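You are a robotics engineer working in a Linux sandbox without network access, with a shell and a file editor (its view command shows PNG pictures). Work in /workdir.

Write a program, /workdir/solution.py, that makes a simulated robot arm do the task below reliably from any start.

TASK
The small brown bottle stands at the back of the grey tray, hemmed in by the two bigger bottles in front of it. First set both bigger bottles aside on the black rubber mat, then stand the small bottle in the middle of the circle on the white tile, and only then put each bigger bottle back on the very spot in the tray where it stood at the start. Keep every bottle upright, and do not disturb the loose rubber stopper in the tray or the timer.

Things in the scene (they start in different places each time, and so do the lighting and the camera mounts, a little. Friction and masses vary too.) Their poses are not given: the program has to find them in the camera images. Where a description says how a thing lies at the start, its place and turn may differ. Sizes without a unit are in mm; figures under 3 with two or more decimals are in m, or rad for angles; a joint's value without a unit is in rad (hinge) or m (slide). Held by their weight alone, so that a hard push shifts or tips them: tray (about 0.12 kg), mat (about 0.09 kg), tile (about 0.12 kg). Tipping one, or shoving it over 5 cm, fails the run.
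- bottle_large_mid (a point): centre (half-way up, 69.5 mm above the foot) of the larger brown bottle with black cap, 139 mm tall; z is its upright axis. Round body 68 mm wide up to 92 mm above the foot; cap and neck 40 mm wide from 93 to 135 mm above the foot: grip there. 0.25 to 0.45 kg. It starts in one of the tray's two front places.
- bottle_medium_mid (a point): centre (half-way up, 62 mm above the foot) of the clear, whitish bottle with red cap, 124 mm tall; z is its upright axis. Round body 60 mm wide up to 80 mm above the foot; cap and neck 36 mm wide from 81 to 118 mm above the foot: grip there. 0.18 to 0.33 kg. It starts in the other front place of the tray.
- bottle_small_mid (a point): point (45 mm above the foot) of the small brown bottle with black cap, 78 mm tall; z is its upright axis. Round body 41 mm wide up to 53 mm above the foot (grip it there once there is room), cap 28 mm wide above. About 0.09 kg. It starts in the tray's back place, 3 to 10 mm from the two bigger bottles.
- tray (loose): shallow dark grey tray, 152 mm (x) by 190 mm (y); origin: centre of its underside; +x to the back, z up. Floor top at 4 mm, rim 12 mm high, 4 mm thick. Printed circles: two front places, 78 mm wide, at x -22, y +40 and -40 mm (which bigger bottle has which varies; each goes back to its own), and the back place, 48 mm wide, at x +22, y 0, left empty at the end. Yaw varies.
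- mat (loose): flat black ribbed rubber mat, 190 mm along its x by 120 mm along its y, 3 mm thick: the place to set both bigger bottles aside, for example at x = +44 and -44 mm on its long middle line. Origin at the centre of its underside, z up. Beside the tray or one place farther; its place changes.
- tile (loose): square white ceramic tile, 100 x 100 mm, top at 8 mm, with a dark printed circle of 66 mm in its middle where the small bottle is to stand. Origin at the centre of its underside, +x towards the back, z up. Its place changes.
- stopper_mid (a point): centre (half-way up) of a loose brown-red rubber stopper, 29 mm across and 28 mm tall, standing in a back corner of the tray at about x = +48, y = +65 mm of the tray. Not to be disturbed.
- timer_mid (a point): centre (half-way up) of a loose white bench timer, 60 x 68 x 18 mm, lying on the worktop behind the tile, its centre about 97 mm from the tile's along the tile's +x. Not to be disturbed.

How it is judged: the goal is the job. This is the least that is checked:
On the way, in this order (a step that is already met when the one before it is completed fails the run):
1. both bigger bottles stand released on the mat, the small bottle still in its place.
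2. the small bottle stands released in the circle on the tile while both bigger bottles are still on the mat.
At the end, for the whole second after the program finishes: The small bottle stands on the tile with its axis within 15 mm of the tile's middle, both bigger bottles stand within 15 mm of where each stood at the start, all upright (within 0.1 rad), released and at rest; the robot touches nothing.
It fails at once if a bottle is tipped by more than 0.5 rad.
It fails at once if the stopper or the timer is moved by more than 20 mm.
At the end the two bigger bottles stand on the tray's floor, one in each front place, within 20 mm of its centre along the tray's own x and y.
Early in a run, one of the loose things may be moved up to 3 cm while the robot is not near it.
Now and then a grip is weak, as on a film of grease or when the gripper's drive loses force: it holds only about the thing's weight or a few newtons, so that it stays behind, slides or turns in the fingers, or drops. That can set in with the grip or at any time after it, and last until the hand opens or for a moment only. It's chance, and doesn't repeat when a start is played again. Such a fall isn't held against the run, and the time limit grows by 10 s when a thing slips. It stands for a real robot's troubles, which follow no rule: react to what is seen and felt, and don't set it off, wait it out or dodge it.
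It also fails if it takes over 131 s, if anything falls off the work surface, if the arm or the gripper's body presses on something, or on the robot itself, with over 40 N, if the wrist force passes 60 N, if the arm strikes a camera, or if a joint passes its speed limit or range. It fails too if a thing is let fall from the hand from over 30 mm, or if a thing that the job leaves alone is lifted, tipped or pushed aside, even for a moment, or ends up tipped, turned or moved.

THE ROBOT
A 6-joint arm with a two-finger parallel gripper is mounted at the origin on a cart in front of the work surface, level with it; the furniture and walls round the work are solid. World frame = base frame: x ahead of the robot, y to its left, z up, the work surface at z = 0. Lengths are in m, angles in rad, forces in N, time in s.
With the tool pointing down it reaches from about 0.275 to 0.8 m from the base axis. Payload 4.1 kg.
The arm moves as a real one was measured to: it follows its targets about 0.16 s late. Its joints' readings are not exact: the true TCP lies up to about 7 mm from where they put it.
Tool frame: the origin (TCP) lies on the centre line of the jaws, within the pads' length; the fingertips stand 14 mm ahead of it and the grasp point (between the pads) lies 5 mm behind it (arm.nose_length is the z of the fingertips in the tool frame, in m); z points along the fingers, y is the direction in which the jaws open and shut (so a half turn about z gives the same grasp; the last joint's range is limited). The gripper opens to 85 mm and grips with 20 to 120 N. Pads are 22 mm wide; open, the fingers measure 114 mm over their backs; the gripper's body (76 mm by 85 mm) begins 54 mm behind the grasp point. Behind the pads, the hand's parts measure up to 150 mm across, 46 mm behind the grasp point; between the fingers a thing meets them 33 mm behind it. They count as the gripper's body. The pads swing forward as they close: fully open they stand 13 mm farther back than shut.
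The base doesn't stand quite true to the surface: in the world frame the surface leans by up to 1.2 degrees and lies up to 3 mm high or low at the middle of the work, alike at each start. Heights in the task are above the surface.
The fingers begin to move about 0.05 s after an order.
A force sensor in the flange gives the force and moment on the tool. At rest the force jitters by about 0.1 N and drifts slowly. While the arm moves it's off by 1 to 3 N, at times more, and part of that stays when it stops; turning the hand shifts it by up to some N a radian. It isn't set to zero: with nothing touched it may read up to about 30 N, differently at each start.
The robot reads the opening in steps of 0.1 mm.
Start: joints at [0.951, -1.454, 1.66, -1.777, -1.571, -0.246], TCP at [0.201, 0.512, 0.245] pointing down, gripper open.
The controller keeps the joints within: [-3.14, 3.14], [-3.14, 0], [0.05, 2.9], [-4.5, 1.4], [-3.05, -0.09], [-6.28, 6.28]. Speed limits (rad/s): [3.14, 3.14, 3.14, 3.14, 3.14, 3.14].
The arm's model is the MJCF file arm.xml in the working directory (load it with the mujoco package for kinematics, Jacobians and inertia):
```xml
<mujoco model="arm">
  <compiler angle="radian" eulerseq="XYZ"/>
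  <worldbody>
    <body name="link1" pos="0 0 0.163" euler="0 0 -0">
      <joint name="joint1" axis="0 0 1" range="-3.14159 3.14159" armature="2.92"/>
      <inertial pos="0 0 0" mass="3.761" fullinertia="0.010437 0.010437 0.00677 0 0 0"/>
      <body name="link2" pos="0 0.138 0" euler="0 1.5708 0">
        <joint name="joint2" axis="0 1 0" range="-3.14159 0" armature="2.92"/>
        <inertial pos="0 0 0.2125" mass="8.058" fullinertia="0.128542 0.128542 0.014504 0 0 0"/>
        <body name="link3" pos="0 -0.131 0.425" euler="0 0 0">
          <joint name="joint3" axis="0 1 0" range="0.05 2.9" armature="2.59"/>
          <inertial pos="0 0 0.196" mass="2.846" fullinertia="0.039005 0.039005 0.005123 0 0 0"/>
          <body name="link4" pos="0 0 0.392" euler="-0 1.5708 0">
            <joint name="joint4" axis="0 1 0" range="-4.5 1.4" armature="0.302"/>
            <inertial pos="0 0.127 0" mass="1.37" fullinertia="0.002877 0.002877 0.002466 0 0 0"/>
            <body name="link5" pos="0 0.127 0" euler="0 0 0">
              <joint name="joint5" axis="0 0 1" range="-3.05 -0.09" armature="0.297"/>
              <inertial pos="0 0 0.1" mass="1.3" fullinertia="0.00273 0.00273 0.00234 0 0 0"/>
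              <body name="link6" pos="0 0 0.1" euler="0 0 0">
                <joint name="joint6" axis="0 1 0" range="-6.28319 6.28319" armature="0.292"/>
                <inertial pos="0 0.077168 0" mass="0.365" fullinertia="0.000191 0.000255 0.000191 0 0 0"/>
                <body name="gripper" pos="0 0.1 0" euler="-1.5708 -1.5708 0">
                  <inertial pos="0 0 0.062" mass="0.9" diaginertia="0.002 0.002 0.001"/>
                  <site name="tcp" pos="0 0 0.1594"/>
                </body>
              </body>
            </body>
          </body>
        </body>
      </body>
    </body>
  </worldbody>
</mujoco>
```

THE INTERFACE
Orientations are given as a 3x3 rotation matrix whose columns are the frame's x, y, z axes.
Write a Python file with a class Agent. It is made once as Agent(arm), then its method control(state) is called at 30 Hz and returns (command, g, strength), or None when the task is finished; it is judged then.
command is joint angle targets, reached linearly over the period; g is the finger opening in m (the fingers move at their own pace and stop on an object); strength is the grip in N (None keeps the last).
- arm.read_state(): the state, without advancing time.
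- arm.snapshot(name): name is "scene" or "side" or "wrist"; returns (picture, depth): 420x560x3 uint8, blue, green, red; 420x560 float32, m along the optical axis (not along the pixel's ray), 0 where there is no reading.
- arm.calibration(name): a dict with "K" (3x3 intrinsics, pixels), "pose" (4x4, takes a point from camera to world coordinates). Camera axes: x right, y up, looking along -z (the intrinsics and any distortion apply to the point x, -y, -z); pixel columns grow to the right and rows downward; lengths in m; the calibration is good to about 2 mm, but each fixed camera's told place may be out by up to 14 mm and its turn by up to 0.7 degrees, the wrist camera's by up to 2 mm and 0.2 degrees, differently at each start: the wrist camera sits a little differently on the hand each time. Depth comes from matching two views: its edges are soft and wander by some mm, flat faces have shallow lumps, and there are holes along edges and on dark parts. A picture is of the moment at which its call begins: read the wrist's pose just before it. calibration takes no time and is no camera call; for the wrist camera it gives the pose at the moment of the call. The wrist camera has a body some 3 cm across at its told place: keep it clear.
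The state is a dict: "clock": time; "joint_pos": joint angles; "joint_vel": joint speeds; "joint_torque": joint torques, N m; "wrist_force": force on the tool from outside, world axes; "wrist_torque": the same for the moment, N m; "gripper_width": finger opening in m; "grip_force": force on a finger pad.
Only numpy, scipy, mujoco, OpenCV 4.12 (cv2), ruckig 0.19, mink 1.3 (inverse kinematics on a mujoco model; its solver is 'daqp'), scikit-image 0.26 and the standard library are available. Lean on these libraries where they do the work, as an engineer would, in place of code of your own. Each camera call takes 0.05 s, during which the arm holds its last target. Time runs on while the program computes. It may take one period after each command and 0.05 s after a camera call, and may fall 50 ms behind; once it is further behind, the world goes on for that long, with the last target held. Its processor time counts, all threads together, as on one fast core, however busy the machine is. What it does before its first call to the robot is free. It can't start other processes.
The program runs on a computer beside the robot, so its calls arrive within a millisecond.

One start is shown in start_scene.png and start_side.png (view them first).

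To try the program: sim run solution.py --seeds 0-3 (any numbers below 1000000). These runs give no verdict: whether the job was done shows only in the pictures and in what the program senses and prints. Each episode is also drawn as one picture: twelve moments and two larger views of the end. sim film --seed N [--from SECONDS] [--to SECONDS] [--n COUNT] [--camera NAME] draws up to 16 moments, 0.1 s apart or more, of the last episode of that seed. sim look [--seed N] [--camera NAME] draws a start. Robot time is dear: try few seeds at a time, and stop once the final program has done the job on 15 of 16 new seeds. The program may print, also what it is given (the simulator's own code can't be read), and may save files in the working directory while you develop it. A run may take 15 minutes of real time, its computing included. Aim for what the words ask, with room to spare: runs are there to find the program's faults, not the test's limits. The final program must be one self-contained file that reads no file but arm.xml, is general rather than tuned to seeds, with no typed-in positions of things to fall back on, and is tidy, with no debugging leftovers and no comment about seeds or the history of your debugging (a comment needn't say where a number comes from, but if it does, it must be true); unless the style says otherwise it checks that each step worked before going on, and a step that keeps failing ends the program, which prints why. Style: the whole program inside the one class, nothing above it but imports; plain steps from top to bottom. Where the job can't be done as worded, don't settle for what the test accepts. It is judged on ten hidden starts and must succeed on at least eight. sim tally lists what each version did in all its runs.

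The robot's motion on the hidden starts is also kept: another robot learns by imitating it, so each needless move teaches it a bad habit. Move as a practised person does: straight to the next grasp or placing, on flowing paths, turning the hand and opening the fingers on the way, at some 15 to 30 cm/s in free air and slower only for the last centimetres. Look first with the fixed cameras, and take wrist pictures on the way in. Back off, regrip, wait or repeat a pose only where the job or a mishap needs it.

View /workdir/start_scene.png

View /workdir/start_side.png

```bash
cd /workdir; ls -la; cat arm.xml | head -50; sim --help; nproc; python -V
```

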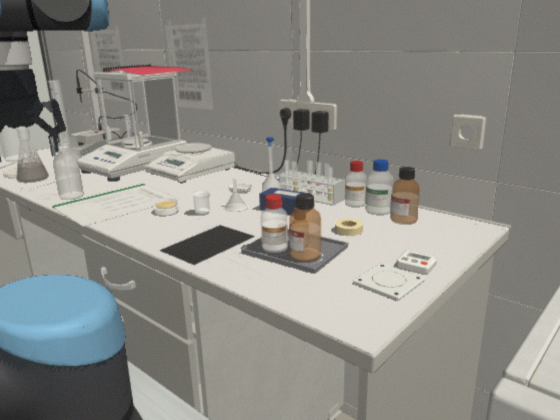

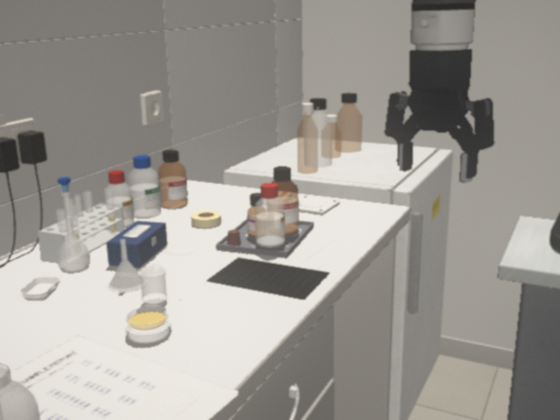

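```text
total 628
drwxr-xr-x  3 agent agent   4096 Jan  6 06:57 .
drwxr-xr-x 23 root  root    4096 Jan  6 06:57 ..
-rw-r--r--  1 agent agent   1908 Jan  1  1970 arm.xml
drwxr-xr-x  2 agent agent   4096 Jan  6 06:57 pics
-rw-r--r--  1 agent agent 351194 Jan  1  1970 start_scene.png
-rw-r--r--  1 agent agent 273091 Jan  1  1970 start_side.png
<mujoco model="arm">
  <compiler angle="radian" eulerseq="XYZ"/>
  <worldbody>
    <body name="link1" pos="0 0 0.163" euler="0 0 -0">
      <joint name="joint1" axis="0 0 1" range="-3.14159 3.14159" armature="2.92"/>
      <inertial pos="0 0 0" mass="3.761" fullinertia="0.010437 0.010437 0.00677 0 0 0"/>
      <body name="link2" pos="0 0.138 0" euler="0 1.5708 0">
        <joint name="joint2" axis="0 1 0" range="-3.14159 0" armature="2.92"/>
        <inertial pos="0 0 0.2125" mass="8.058" fullinertia="0.128542 0.128542 0.014504 0 0 0"/>
        <body name="link3" pos="0 -0.131 0.425" euler="0 0 0">
          <joint name="joint3" axis="0 1 0" range="0.05 2.9" armature="2.59"/>
          <inertial pos="0 0 0.196" mass="2.846" fullinertia="0.039005 0.039005 0.005123 0 0 0"/>
          <body name="link4" pos="0 0 0.392" euler="-0 1.5708 0">
            <joint name="joint4" axis="0 1 0" range="-4.5 1.4" armature="0.302"/>
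            <inertial pos="0 0.127 0" mass="1.37" fullinertia="0.002877 0.002877 0.002466 0 0 0"/>
            <body name="link5" pos="0 0.127 0" euler="0 0 0">
              <joint name="joint5" axis="0 0 1" range="-3.05 -0.09" armature="0.297"/>
              <inertial pos="0 0 0.1" mass="1.3" fullinertia="0.00273 0.00273 0.00234 0 0 0"/>
              <body name="link6" pos="0 0 0.1" euler="0 0 0">
                <joint name="joint6" axis="0 1 0" range="-6.28319 6.28319" armature="0.292"/>
                <inertial pos="0 0.077168 0" mass="0.365" fullinertia="0.000191 0.000255 0.000191 0 0 0"/>
                <body name="gripper" pos="0 0.1 0" euler="-1.5708 -1.5708 0">
                  <inertial pos="0 0 0.062" mass="0.9" diaginertia="0.002 0.002 0.001"/>
                  <site name="tcp" pos="0 0 0.1594"/>
                </body>
              </body>
            </body>
          </body>
        </body>
      </body>
    </body>
  </worldbody>
</mujoco>usage: sim [-h] {run,look,film,tally} ...

positional arguments:
  {run,look,film,tally}

options:
  -h, --help            show this help message and exit
4
Python 3.13.15
```

```bash
cd /workdir; for c in run look film tally; do sim $c --help; done; ls pics; sim tally
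```

```text
usage: sim run [-h] [--seeds SEEDS] [--film] program

positional arguments:
  program

options:
  -h, --help     show this help message and exit
  --seeds SEEDS
  --film
usage: sim look [-h] [--seed SEED] [--camera CAMERA]

options:
  -h, --help       show this help message and exit
  --seed SEED
  --camera CAMERA
usage: sim film [-h] [--seed SEED] [--from START] [--to STOP] [--n N]
                [--camera CAMERA]

options:
  -h, --help       show this help message and exit
  --seed SEED
  --from START
  --to STOP
  --n N
  --camera CAMERA
usage: sim tally [-h] [program]

positional arguments:
  program

options:
  -h, --help  show this help message and exit
no runs yet
```

```bash
cd /workdir; mkdir -p data; cat > grab.py <<'E'
import numpy as np, pickle, os, time
class Agent:
    def __init__(s, arm):
        s.arm=arm
        d={'state':arm.read_state()}
        for n in ['scene','side','wrist']:
            d[n]=(arm.calibration(n),)+tuple(arm.snapshot(n))
        for n in ['scene','side']:
            d[n+'2']=(arm.calibration(n),)+tuple(arm.snapshot(n))
        k=len(os.listdir('data'))
        pickle.dump(d,open(f'data/s{k}_{int(time.time()*1000)%100000}.pkl','wb'))
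        np.set_printoptions(precision=4,suppress=True)
        print(d['state'], arm.nose_length, [a for a in dir(arm) if a[0]!='_'])
        for n in ['scene','side','wrist']: print(n,d[n][0])
    def control(s,st): return None
E
sim run grab.py --seeds 0-0; ls data pics
```

```text
seed 0: ran (1.55 s)
  peaks (forces smoothed over 0.04 s; joint_speed as a share of its limit): {'wrist_N': 0.02, 'joint_speed': 0.0}
  printed:
    {'clock': 0.0, 'joint_pos': array([ 0.9509, -1.4535,  1.66  , -1.7773, -1.5708, -0.2461]), 'joint_vel': array([ 0.001 , -0.0006, -0.0019, -0.0008, -0.0015, -0.0001]), 'joint_torque': array([ -0.1766, -27.7564, -22.694 ,  -2.5617,  -0.01  ,   0.0148]), 'wrist_force': array([  6.0334,  11.0508, -18.4753]), 'wrist_torque': array([ 0.2706, -0.3517, -0.1209]), 'grip_force': 0.0, 'gripper_width': 0.085384} 0.014 ['IKError', 'calibration', 'nose_length', 'read_state', 'snapshot']
    scene {'K': array([[482.4547,   0.    , 277.6273],
           [  0.    , 482.4547, 210.1742],
           [  0.    ,   0.    ,   1.    ]]), 'pose': array([[ 0.6572,  0.2827, -0.6987, -0.1615],
           [-0.7527,  0.1978, -0.628 , -0.4559],
           [-0.0393,  0.9386,  0.3428,  0.4456],
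           [ 0.    ,  0.    ,  0.    ,  1.    ]])}
    side {'K': array([[649.195 ,   0.    , 269.7576],
           [  0.    , 649.195 , 210.4341],
           [  0.    ,   0.    ,   1.    ]]), 'pose': array([[-0.8835,  0.1415, -0.4465, -0.0007],
           [-0.4684, -0.2761,  0.8393,  1.3496],
           [-0.0046,  0.9507,  0.3102,  0.4733],
           [ 0.    ,  0.    ,  0.    ,  1.    ]])}
    wrist {'K': array([[298.3795,   0.    , 279.7152],
           [  0.    , 298.3795, 206.0375],
           [  0.    ,   0.    ,   1.    ]]), 'pose': array([[ 0.9307,  0.3492,  0.1089,  0.2133],
           [-0.3658,  0.8873,  0.2809,  0.5904],
           [ 0.0015, -0.3013,  0.9535,  0.374 ],
           [ 0.    ,  0.    ,  0.    ,  1.    ]])}
1 run
data:
s0_5350.pkl

pics:
```

```bash
cd /workdir; sim run grab.py --seeds 1-7 | grep -A4 -E "scene \{|side \{" | grep -v "0\.    ,  0\." | head -60; ls -t data pics; cat > v.py <<'E'
import pickle,glob,cv2,numpy as np
fs=sorted(glob.glob('data/s*.pkl'))
print(fs)
for cam in ['scene','side']:
    ims=[pickle.load(open(f,'rb'))[cam][1] for f in fs]
    ims+= [np.zeros_like(ims[0])]*(9-len(ims))
    cv2.imwrite(f'{cam}_all.png',np.vstack([np.hstack(ims[i:i+3]) for i in (0,3,6)]))
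d=pickle.load(open(fs[0],'rb'))
r=[]
for cam in ['scene','side','wrist']:
    D=d[cam][2]; c=cv2.applyColorMap(np.clip((D-0.3)/1.5*255,0,255).astype(np.uint8),cv2.COLORMAP_TURBO); c[D==0]=0
    r.append(np.vstack([d[cam][1],c]))
cv2.imwrite('d.png',np.hstack(r))
E
python v.py
```

View /workdir/scene_all.png

View /workdir/side_all.png

View /workdir/d.png

```text
    scene {'K': array([[482.4547,   0.    , 277.6273],
           [  0.    , 482.4547, 210.1742],
           [  0.    ,   0.    ,   1.    ]]), 'pose': array([[ 0.6641,  0.2603, -0.7009, -0.1419],
           [-0.7476,  0.2212, -0.6262, -0.4352],
           [-0.008 ,  0.9398,  0.3415,  0.4404],
--
    side {'K': array([[649.195 ,   0.    , 269.7576],
           [  0.    , 649.195 , 210.4341],
           [  0.    ,   0.    ,   1.    ]]), 'pose': array([[-0.8929,  0.1489, -0.4249,  0.0173],
           [-0.4502, -0.2904,  0.8444,  1.3538],
           [ 0.0024,  0.9453,  0.3263,  0.4974],
--
    scene {'K': array([[482.4547,   0.    , 277.6273],
           [  0.    , 482.4547, 210.1742],
           [  0.    ,   0.    ,   1.    ]]), 'pose': array([[ 0.6651,  0.262 , -0.6993, -0.1687],
           [-0.7468,  0.2284, -0.6246, -0.4498],
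           [-0.0039,  0.9376,  0.3476,  0.4463],
--
    side {'K': array([[649.195 ,   0.    , 269.7576],
           [  0.    , 649.195 , 210.4341],
           [  0.    ,   0.    ,   1.    ]]), 'pose': array([[-0.8803,  0.1303, -0.4562,  0.0245],
           [-0.4739, -0.2889,  0.8319,  1.3537],
           [-0.0235,  0.9485,  0.316 ,  0.4938],
--
    scene {'K': array([[482.4547,   0.    , 277.6273],
           [  0.    , 482.4547, 210.1742],
           [  0.    ,   0.    ,   1.    ]]), 'pose': array([[ 0.6859,  0.2345, -0.6889, -0.1565],
           [-0.7273,  0.2536, -0.6378, -0.4363],
           [ 0.0252,  0.9385,  0.3445,  0.451 ],
--
    side {'K': array([[649.195 ,   0.    , 269.7576],
           [  0.    , 649.195 , 210.4341],
           [  0.    ,   0.    ,   1.    ]]), 'pose': array([[-0.8694,  0.1849, -0.4583, -0.0011],
           [-0.4929, -0.2572,  0.8312,  1.3548],
           [ 0.0358,  0.9485,  0.3147,  0.4921],
--
    scene {'K': array([[482.4547,   0.    , 277.6273],
           [  0.    , 482.4547, 210.1742],
           [  0.    ,   0.    ,   1.    ]]), 'pose': array([[ 0.6621,  0.281 , -0.6948, -0.1507],
           [-0.7494,  0.2477, -0.614 , -0.4279],
           [-0.0004,  0.9272,  0.3746,  0.4693],
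--
    side {'K': array([[649.195 ,   0.    , 269.7576],
           [  0.    , 649.195 , 210.4341],
           [  0.    ,   0.    ,   1.    ]]), 'pose': array([[-0.8738,  0.1807, -0.4515,  0.0059],
           [-0.4851, -0.2602,  0.8348,  1.3523],
           [ 0.0334,  0.9485,  0.315 ,  0.4982],
--
    scene {'K': array([[482.4547,   0.    , 277.6273],
           [  0.    , 482.4547, 210.1742],
           [  0.    ,   0.    ,   1.    ]]), 'pose': array([[ 0.6555,  0.2569, -0.7101, -0.1508],
           [-0.755 ,  0.2045, -0.623 , -0.4232],
           [-0.0149,  0.9446,  0.328 ,  0.4434],
--
    side {'K': array([[649.195 ,   0.    , 269.7576],
           [  0.    , 649.195 , 210.4341],
           [  0.    ,   0.    ,   1.    ]]), 'pose': array([[-0.8868,  0.1352, -0.4419,  0.0237],
           [-0.4617, -0.296 ,  0.8362,  1.3428],
           [-0.0178,  0.9456,  0.325 ,  0.4877],
--
data:
s7_27696.pkl
s6_27537.pkl
s5_27354.pkl
s4_22512.pkl
s3_21799.pkl
s2_21779.pkl
s1_21720.pkl
s0_5350.pkl

pics:
['data/s0_5350.pkl', 'data/s1_21720.pkl', 'data/s2_21779.pkl', 'data/s3_21799.pkl', 'data/s4_22512.pkl', 'data/s5_27354.pkl', 'data/s6_27537.pkl', 'data/s7_27696.pkl']
```

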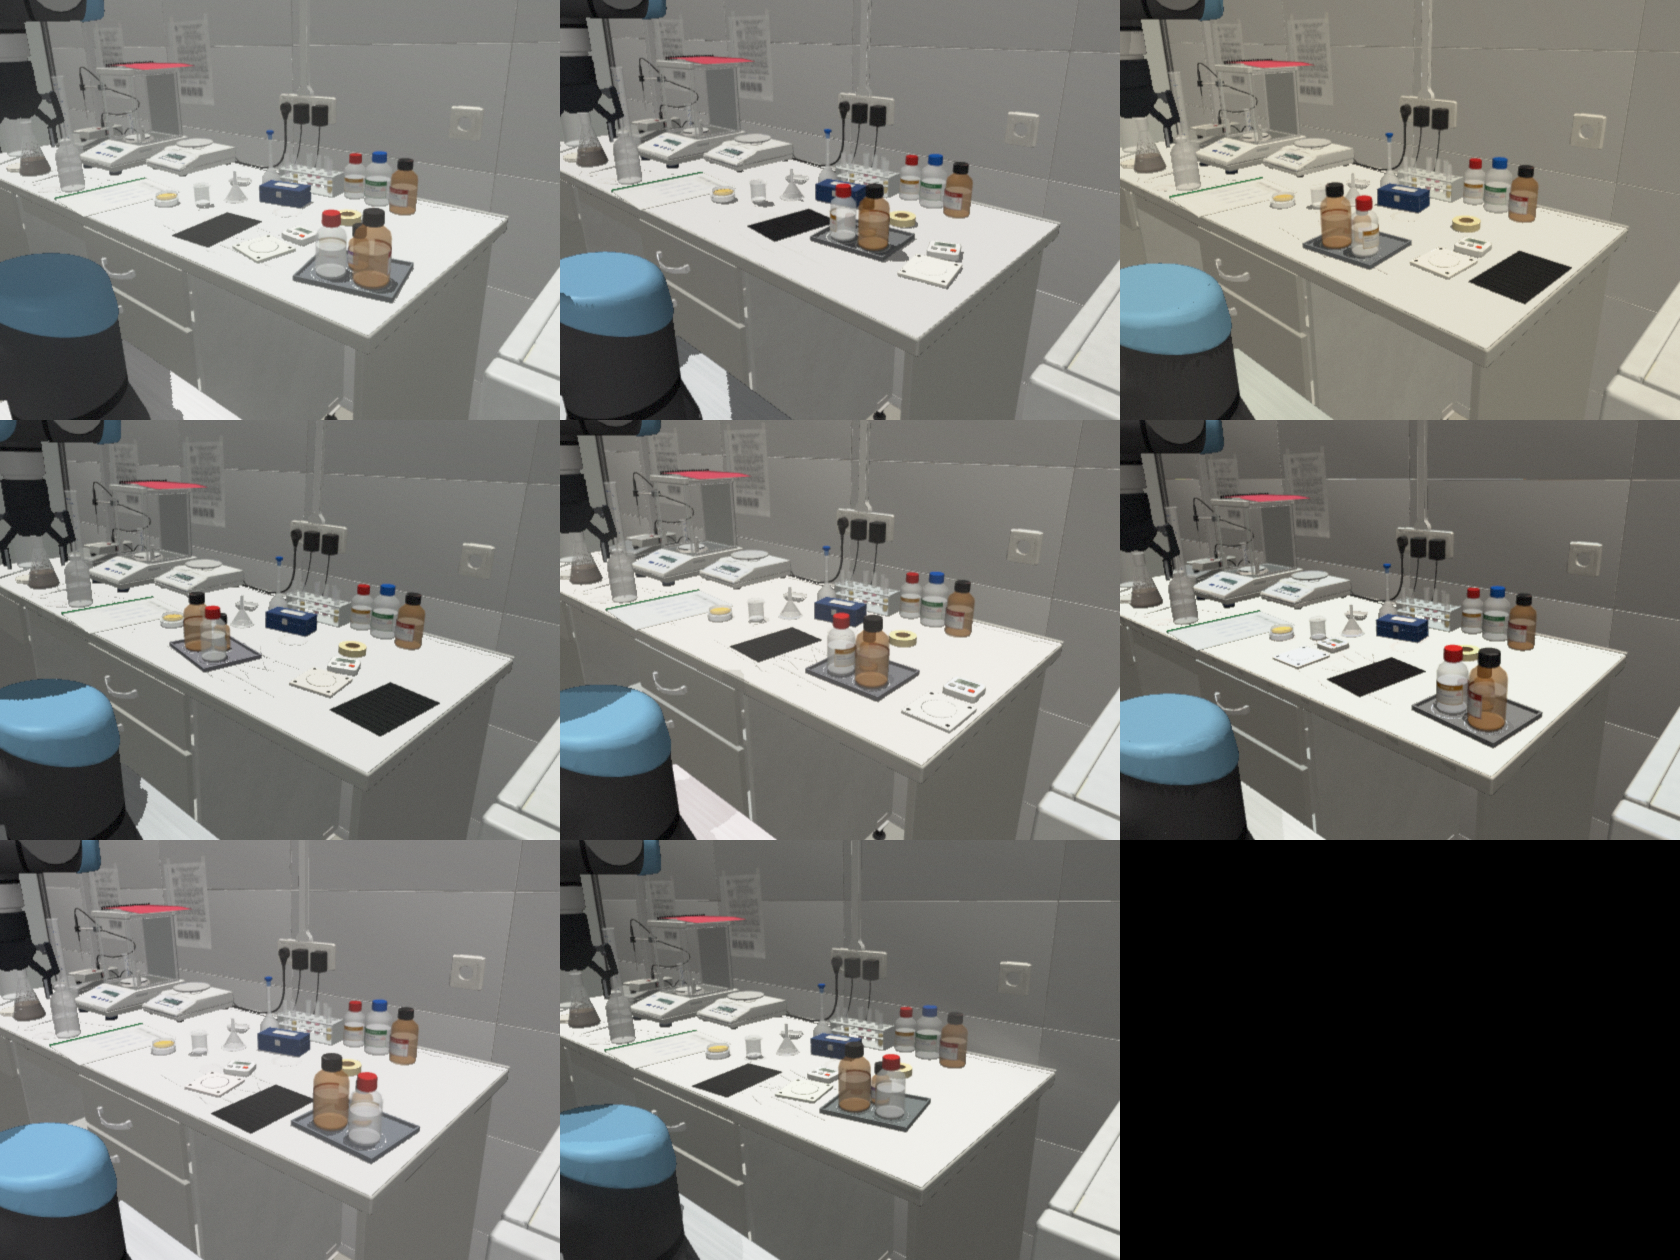

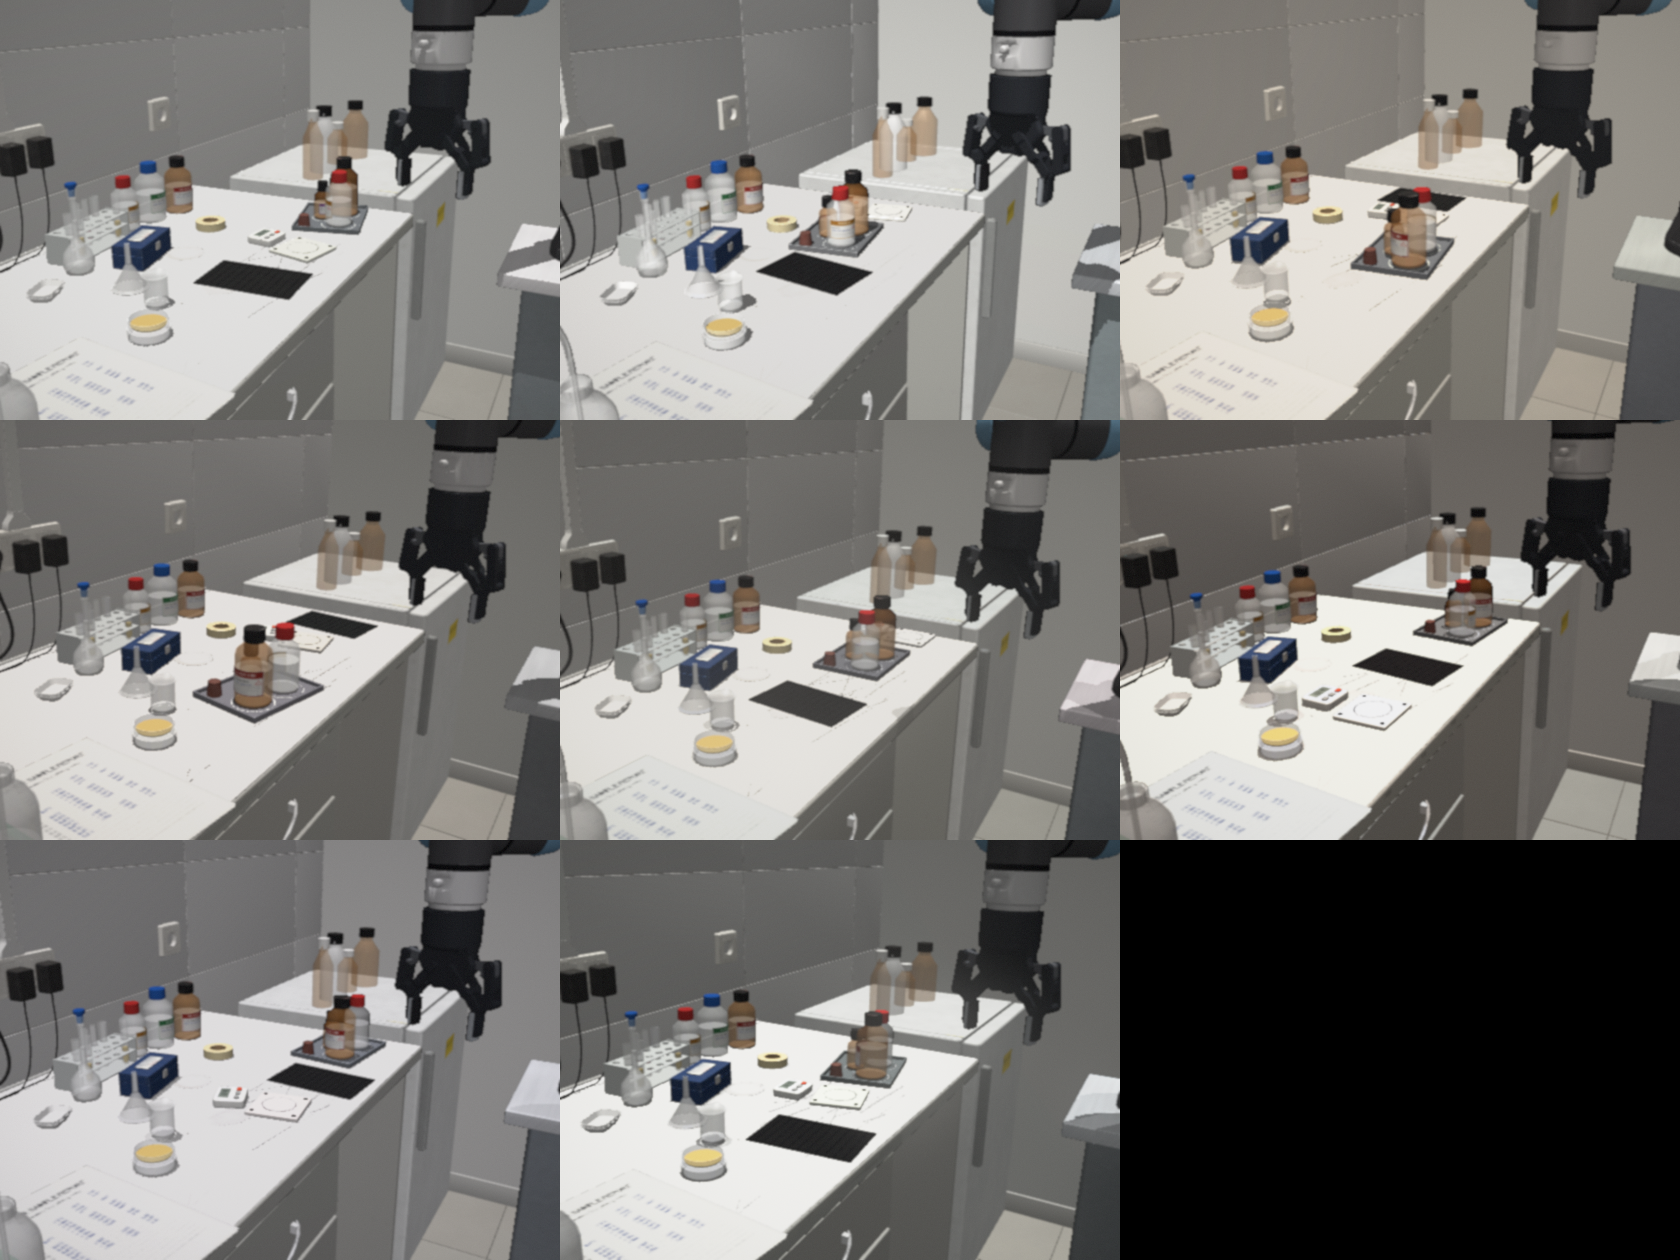

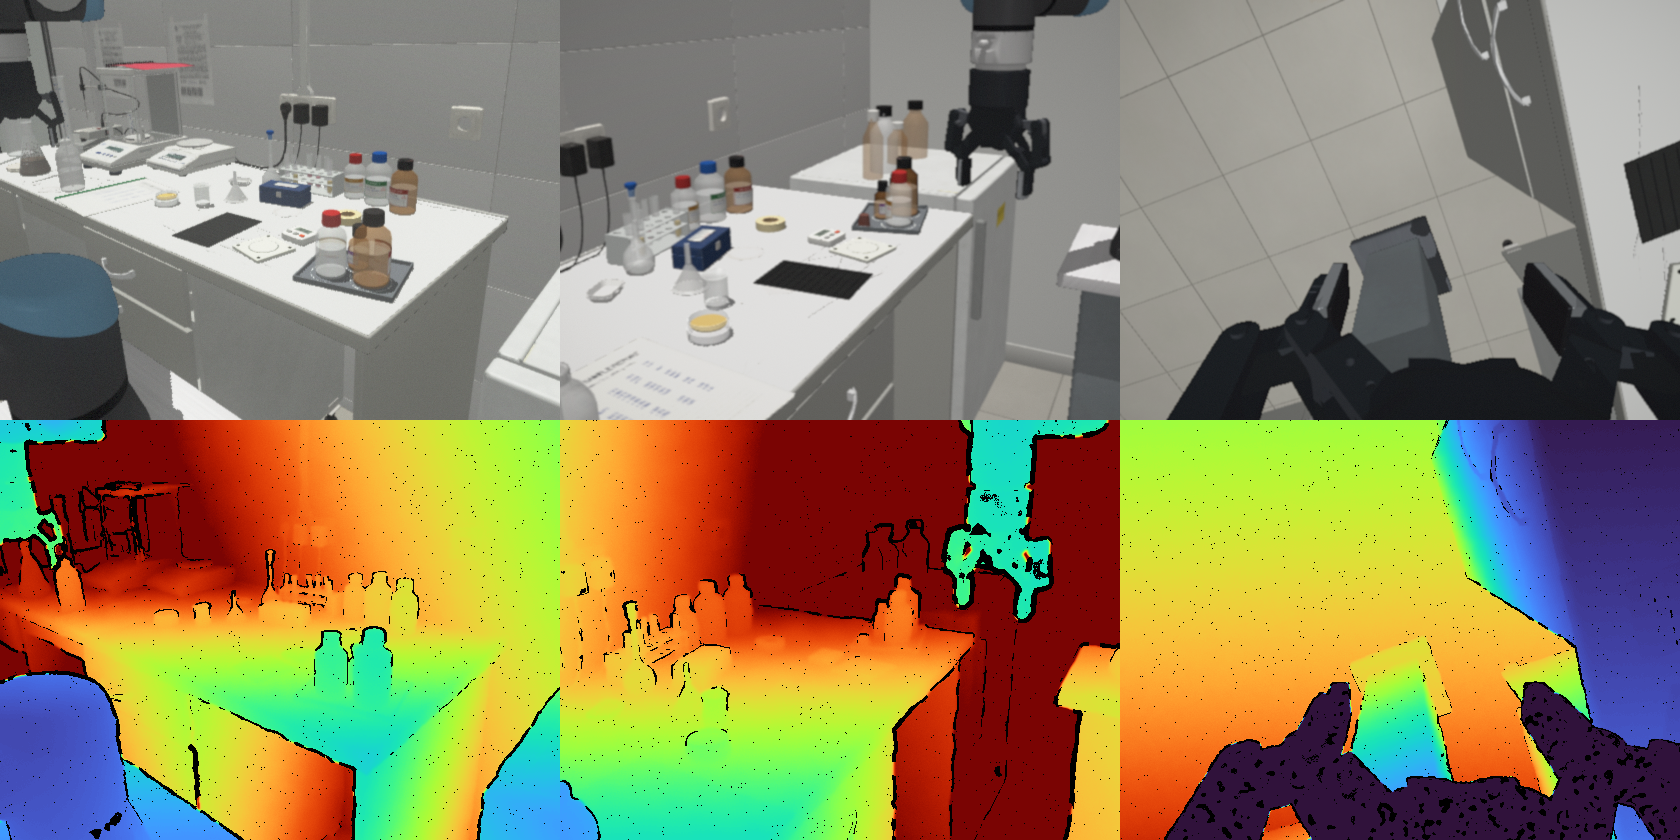

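```bash
cd /workdir; cat > v2.py <<'E'
import pickle,glob,cv2,numpy as np
np.set_printoptions(precision=4,suppress=True)
fs=sorted(glob.glob('data/s*.pkl'))
def cloud(c,D):
    K,T=c['K'],c['pose']; v,u=np.mgrid[:420,:560]
    P=np.stack([(u-K[0,2])/K[0,0]*D,-(v-K[1,2])/K[1,1]*D,-D],-1)
    return P@T[:3,:3].T+T[:3,3]
rows=[]
for f in fs:
    d=pickle.load(open(f,'rb')); r=[]
    for cam in ['scene','side']:
        c,I,D=d[cam]; P=cloud(c,D)
        m=(D>0)&(abs(P[...,2])<.03)&(P[...,0]>.4)&(P[...,0]<.8)&(abs(P[...,1])<.4)
        Q=P[m]; A=np.c_[Q[:,:2]-[.55,0],np.ones(len(Q))]; w=np.ones(len(Q),bool)
        for t in [.01,.005,.003,.003]:
            p=np.linalg.lstsq(A[w],Q[w,2],rcond=None)[0]; e=Q[:,2]-A@p; w=abs(e)<t
        print(f,cam,p,e[w].std(),w.mean())
        X,Y=np.meshgrid(np.arange(.95,.3,-.002),np.arange(.5,-.5,-.002),indexing='ij')
        W=np.stack([X,Y,(X-.55)*p[0]+Y*p[1]+p[2]],-1)
        C=(W-c['pose'][:3,3])@c['pose'][:3,:3];K=c['K']
        u=(K[0,0]*C[...,0]/-C[...,2]+K[0,2]).astype('f');v=(K[1,1]*-C[...,1]/-C[...,2]+K[1,2]).astype('f')
        r.append(cv2.remap(I,u,v,cv2.INTER_LINEAR))
        h=P[...,2]-((P[...,0]-.55)*p[0]+P[...,1]*p[1]+p[2])
        r.append(cv2.applyColorMap(np.clip((cv2.remap((h*(D>0)).astype('f'),u,v,0)+.005)/.025*255,0,255).astype('u1'),cv2.COLORMAP_TURBO))
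    rows.append(np.hstack(r))
cv2.imwrite('o1.png',np.vstack(rows[:4]));cv2.imwrite('o2.png',np.vstack(rows[4:]))
import mujoco
m=mujoco.MjModel.from_xml_path('arm.xml');dd=mujoco.MjData(m)
for f in fs[:3]:
    d=pickle.load(open(f,'rb'));dd.qpos[:]=d['state']['joint_pos'];mujoco.mj_kinematics(m,dd)
    T=np.eye(4);T[:3,:3]=dd.site_xmat[0].reshape(3,3);T[:3,3]=dd.site_xpos[0]
    print(T,np.linalg.inv(T)@d['wrist'][0]['pose'])
E
python v2.py
```

View /workdir/o1.png

View /workdir/o2.png

```text
data/s0_5350.pkl scene [-0.0023  0.0284  0.0043] 0.0016406525507393565 0.43823275330124645
data/s0_5350.pkl side [-0.0189  0.0043 -0.0202] 0.0015265811410007132 0.6328154845282058
data/s1_21720.pkl scene [ 0.0018  0.0321 -0.0044] 0.001607510524833244 0.5297208660977155
data/s1_21720.pkl side [ 0.0088  0.0153 -0.0115] 0.0015473597968254172 0.5897499076013305
data/s2_21779.pkl scene [ 0.0021  0.0303 -0.0035] 0.00162287620462351 0.505592209716685
data/s2_21779.pkl side [-0.0158  0.0081 -0.0051] 0.0016645495241532258 0.4541803818301514
data/s3_21799.pkl scene [-0.0006  0.0132 -0.0065] 0.0017348394996047854 0.4751636777682892
data/s3_21799.pkl side [-0.0105  0.0013  0.0131] 0.0015332924983352495 0.4977584857325838
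data/s4_22512.pkl scene [-0.0087  0.019  -0.0011] 0.0016135373676145095 0.4876173578768389
data/s4_22512.pkl side [-0.0108  0.0024 -0.018 ] 0.0014602568709850606 0.6637748216695585
data/s5_27354.pkl scene [-0.0107  0.0126 -0.0051] 0.0016969435207736887 0.4648378234305163
data/s5_27354.pkl side [-0.001   0.0074 -0.004 ] 0.0014319700340813856 0.6919669226225635
data/s6_27537.pkl scene [0.0024 0.0237 0.0084] 0.001652045277333991 0.4812939190515448
data/s6_27537.pkl side [-0.0034  0.0093  0.0076] 0.0015662909661663795 0.5118770083800642
data/s7_27696.pkl scene [-0.0033  0.0287 -0.0066] 0.00159884007596541 0.5288355190393427
data/s7_27696.pkl side [-0.003   0.012  -0.0041] 0.001563593665339624 0.5870266914959652
[[ 0.3651  0.931  -0.      0.2008]
 [ 0.931  -0.3651 -0.      0.512 ]
 [-0.      0.     -1.      0.2453]
 [ 0.      0.      0.      1.    ]] [[-0.0007  0.9535  0.3013  0.0775]
 [ 1.      0.0012 -0.0012 -0.017 ]
 [-0.0015  0.3013 -0.9535 -0.1287]
 [ 0.      0.      0.      1.    ]]
[[ 0.3651  0.9309  0.      0.2008]
 [ 0.9309 -0.3651 -0.      0.512 ]
 [-0.      0.     -1.      0.2453]
 [ 0.      0.      0.      1.    ]] [[-0.0007  0.9535  0.3013  0.0775]
 [ 1.      0.0011 -0.0012 -0.017 ]
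 [-0.0015  0.3013 -0.9535 -0.1287]
 [ 0.      0.      0.      1.    ]]
[[ 0.3651  0.9309  0.      0.2008]
 [ 0.9309 -0.3651 -0.      0.512 ]
 [-0.      0.     -1.      0.2453]
 [ 0.      0.      0.      1.    ]] [[-0.0007  0.9535  0.3013  0.0775]
 [ 1.      0.0011 -0.0012 -0.017 ]
 [-0.0015  0.3013 -0.9535 -0.1287]
 [ 0.      0.      0.      1.    ]]
```

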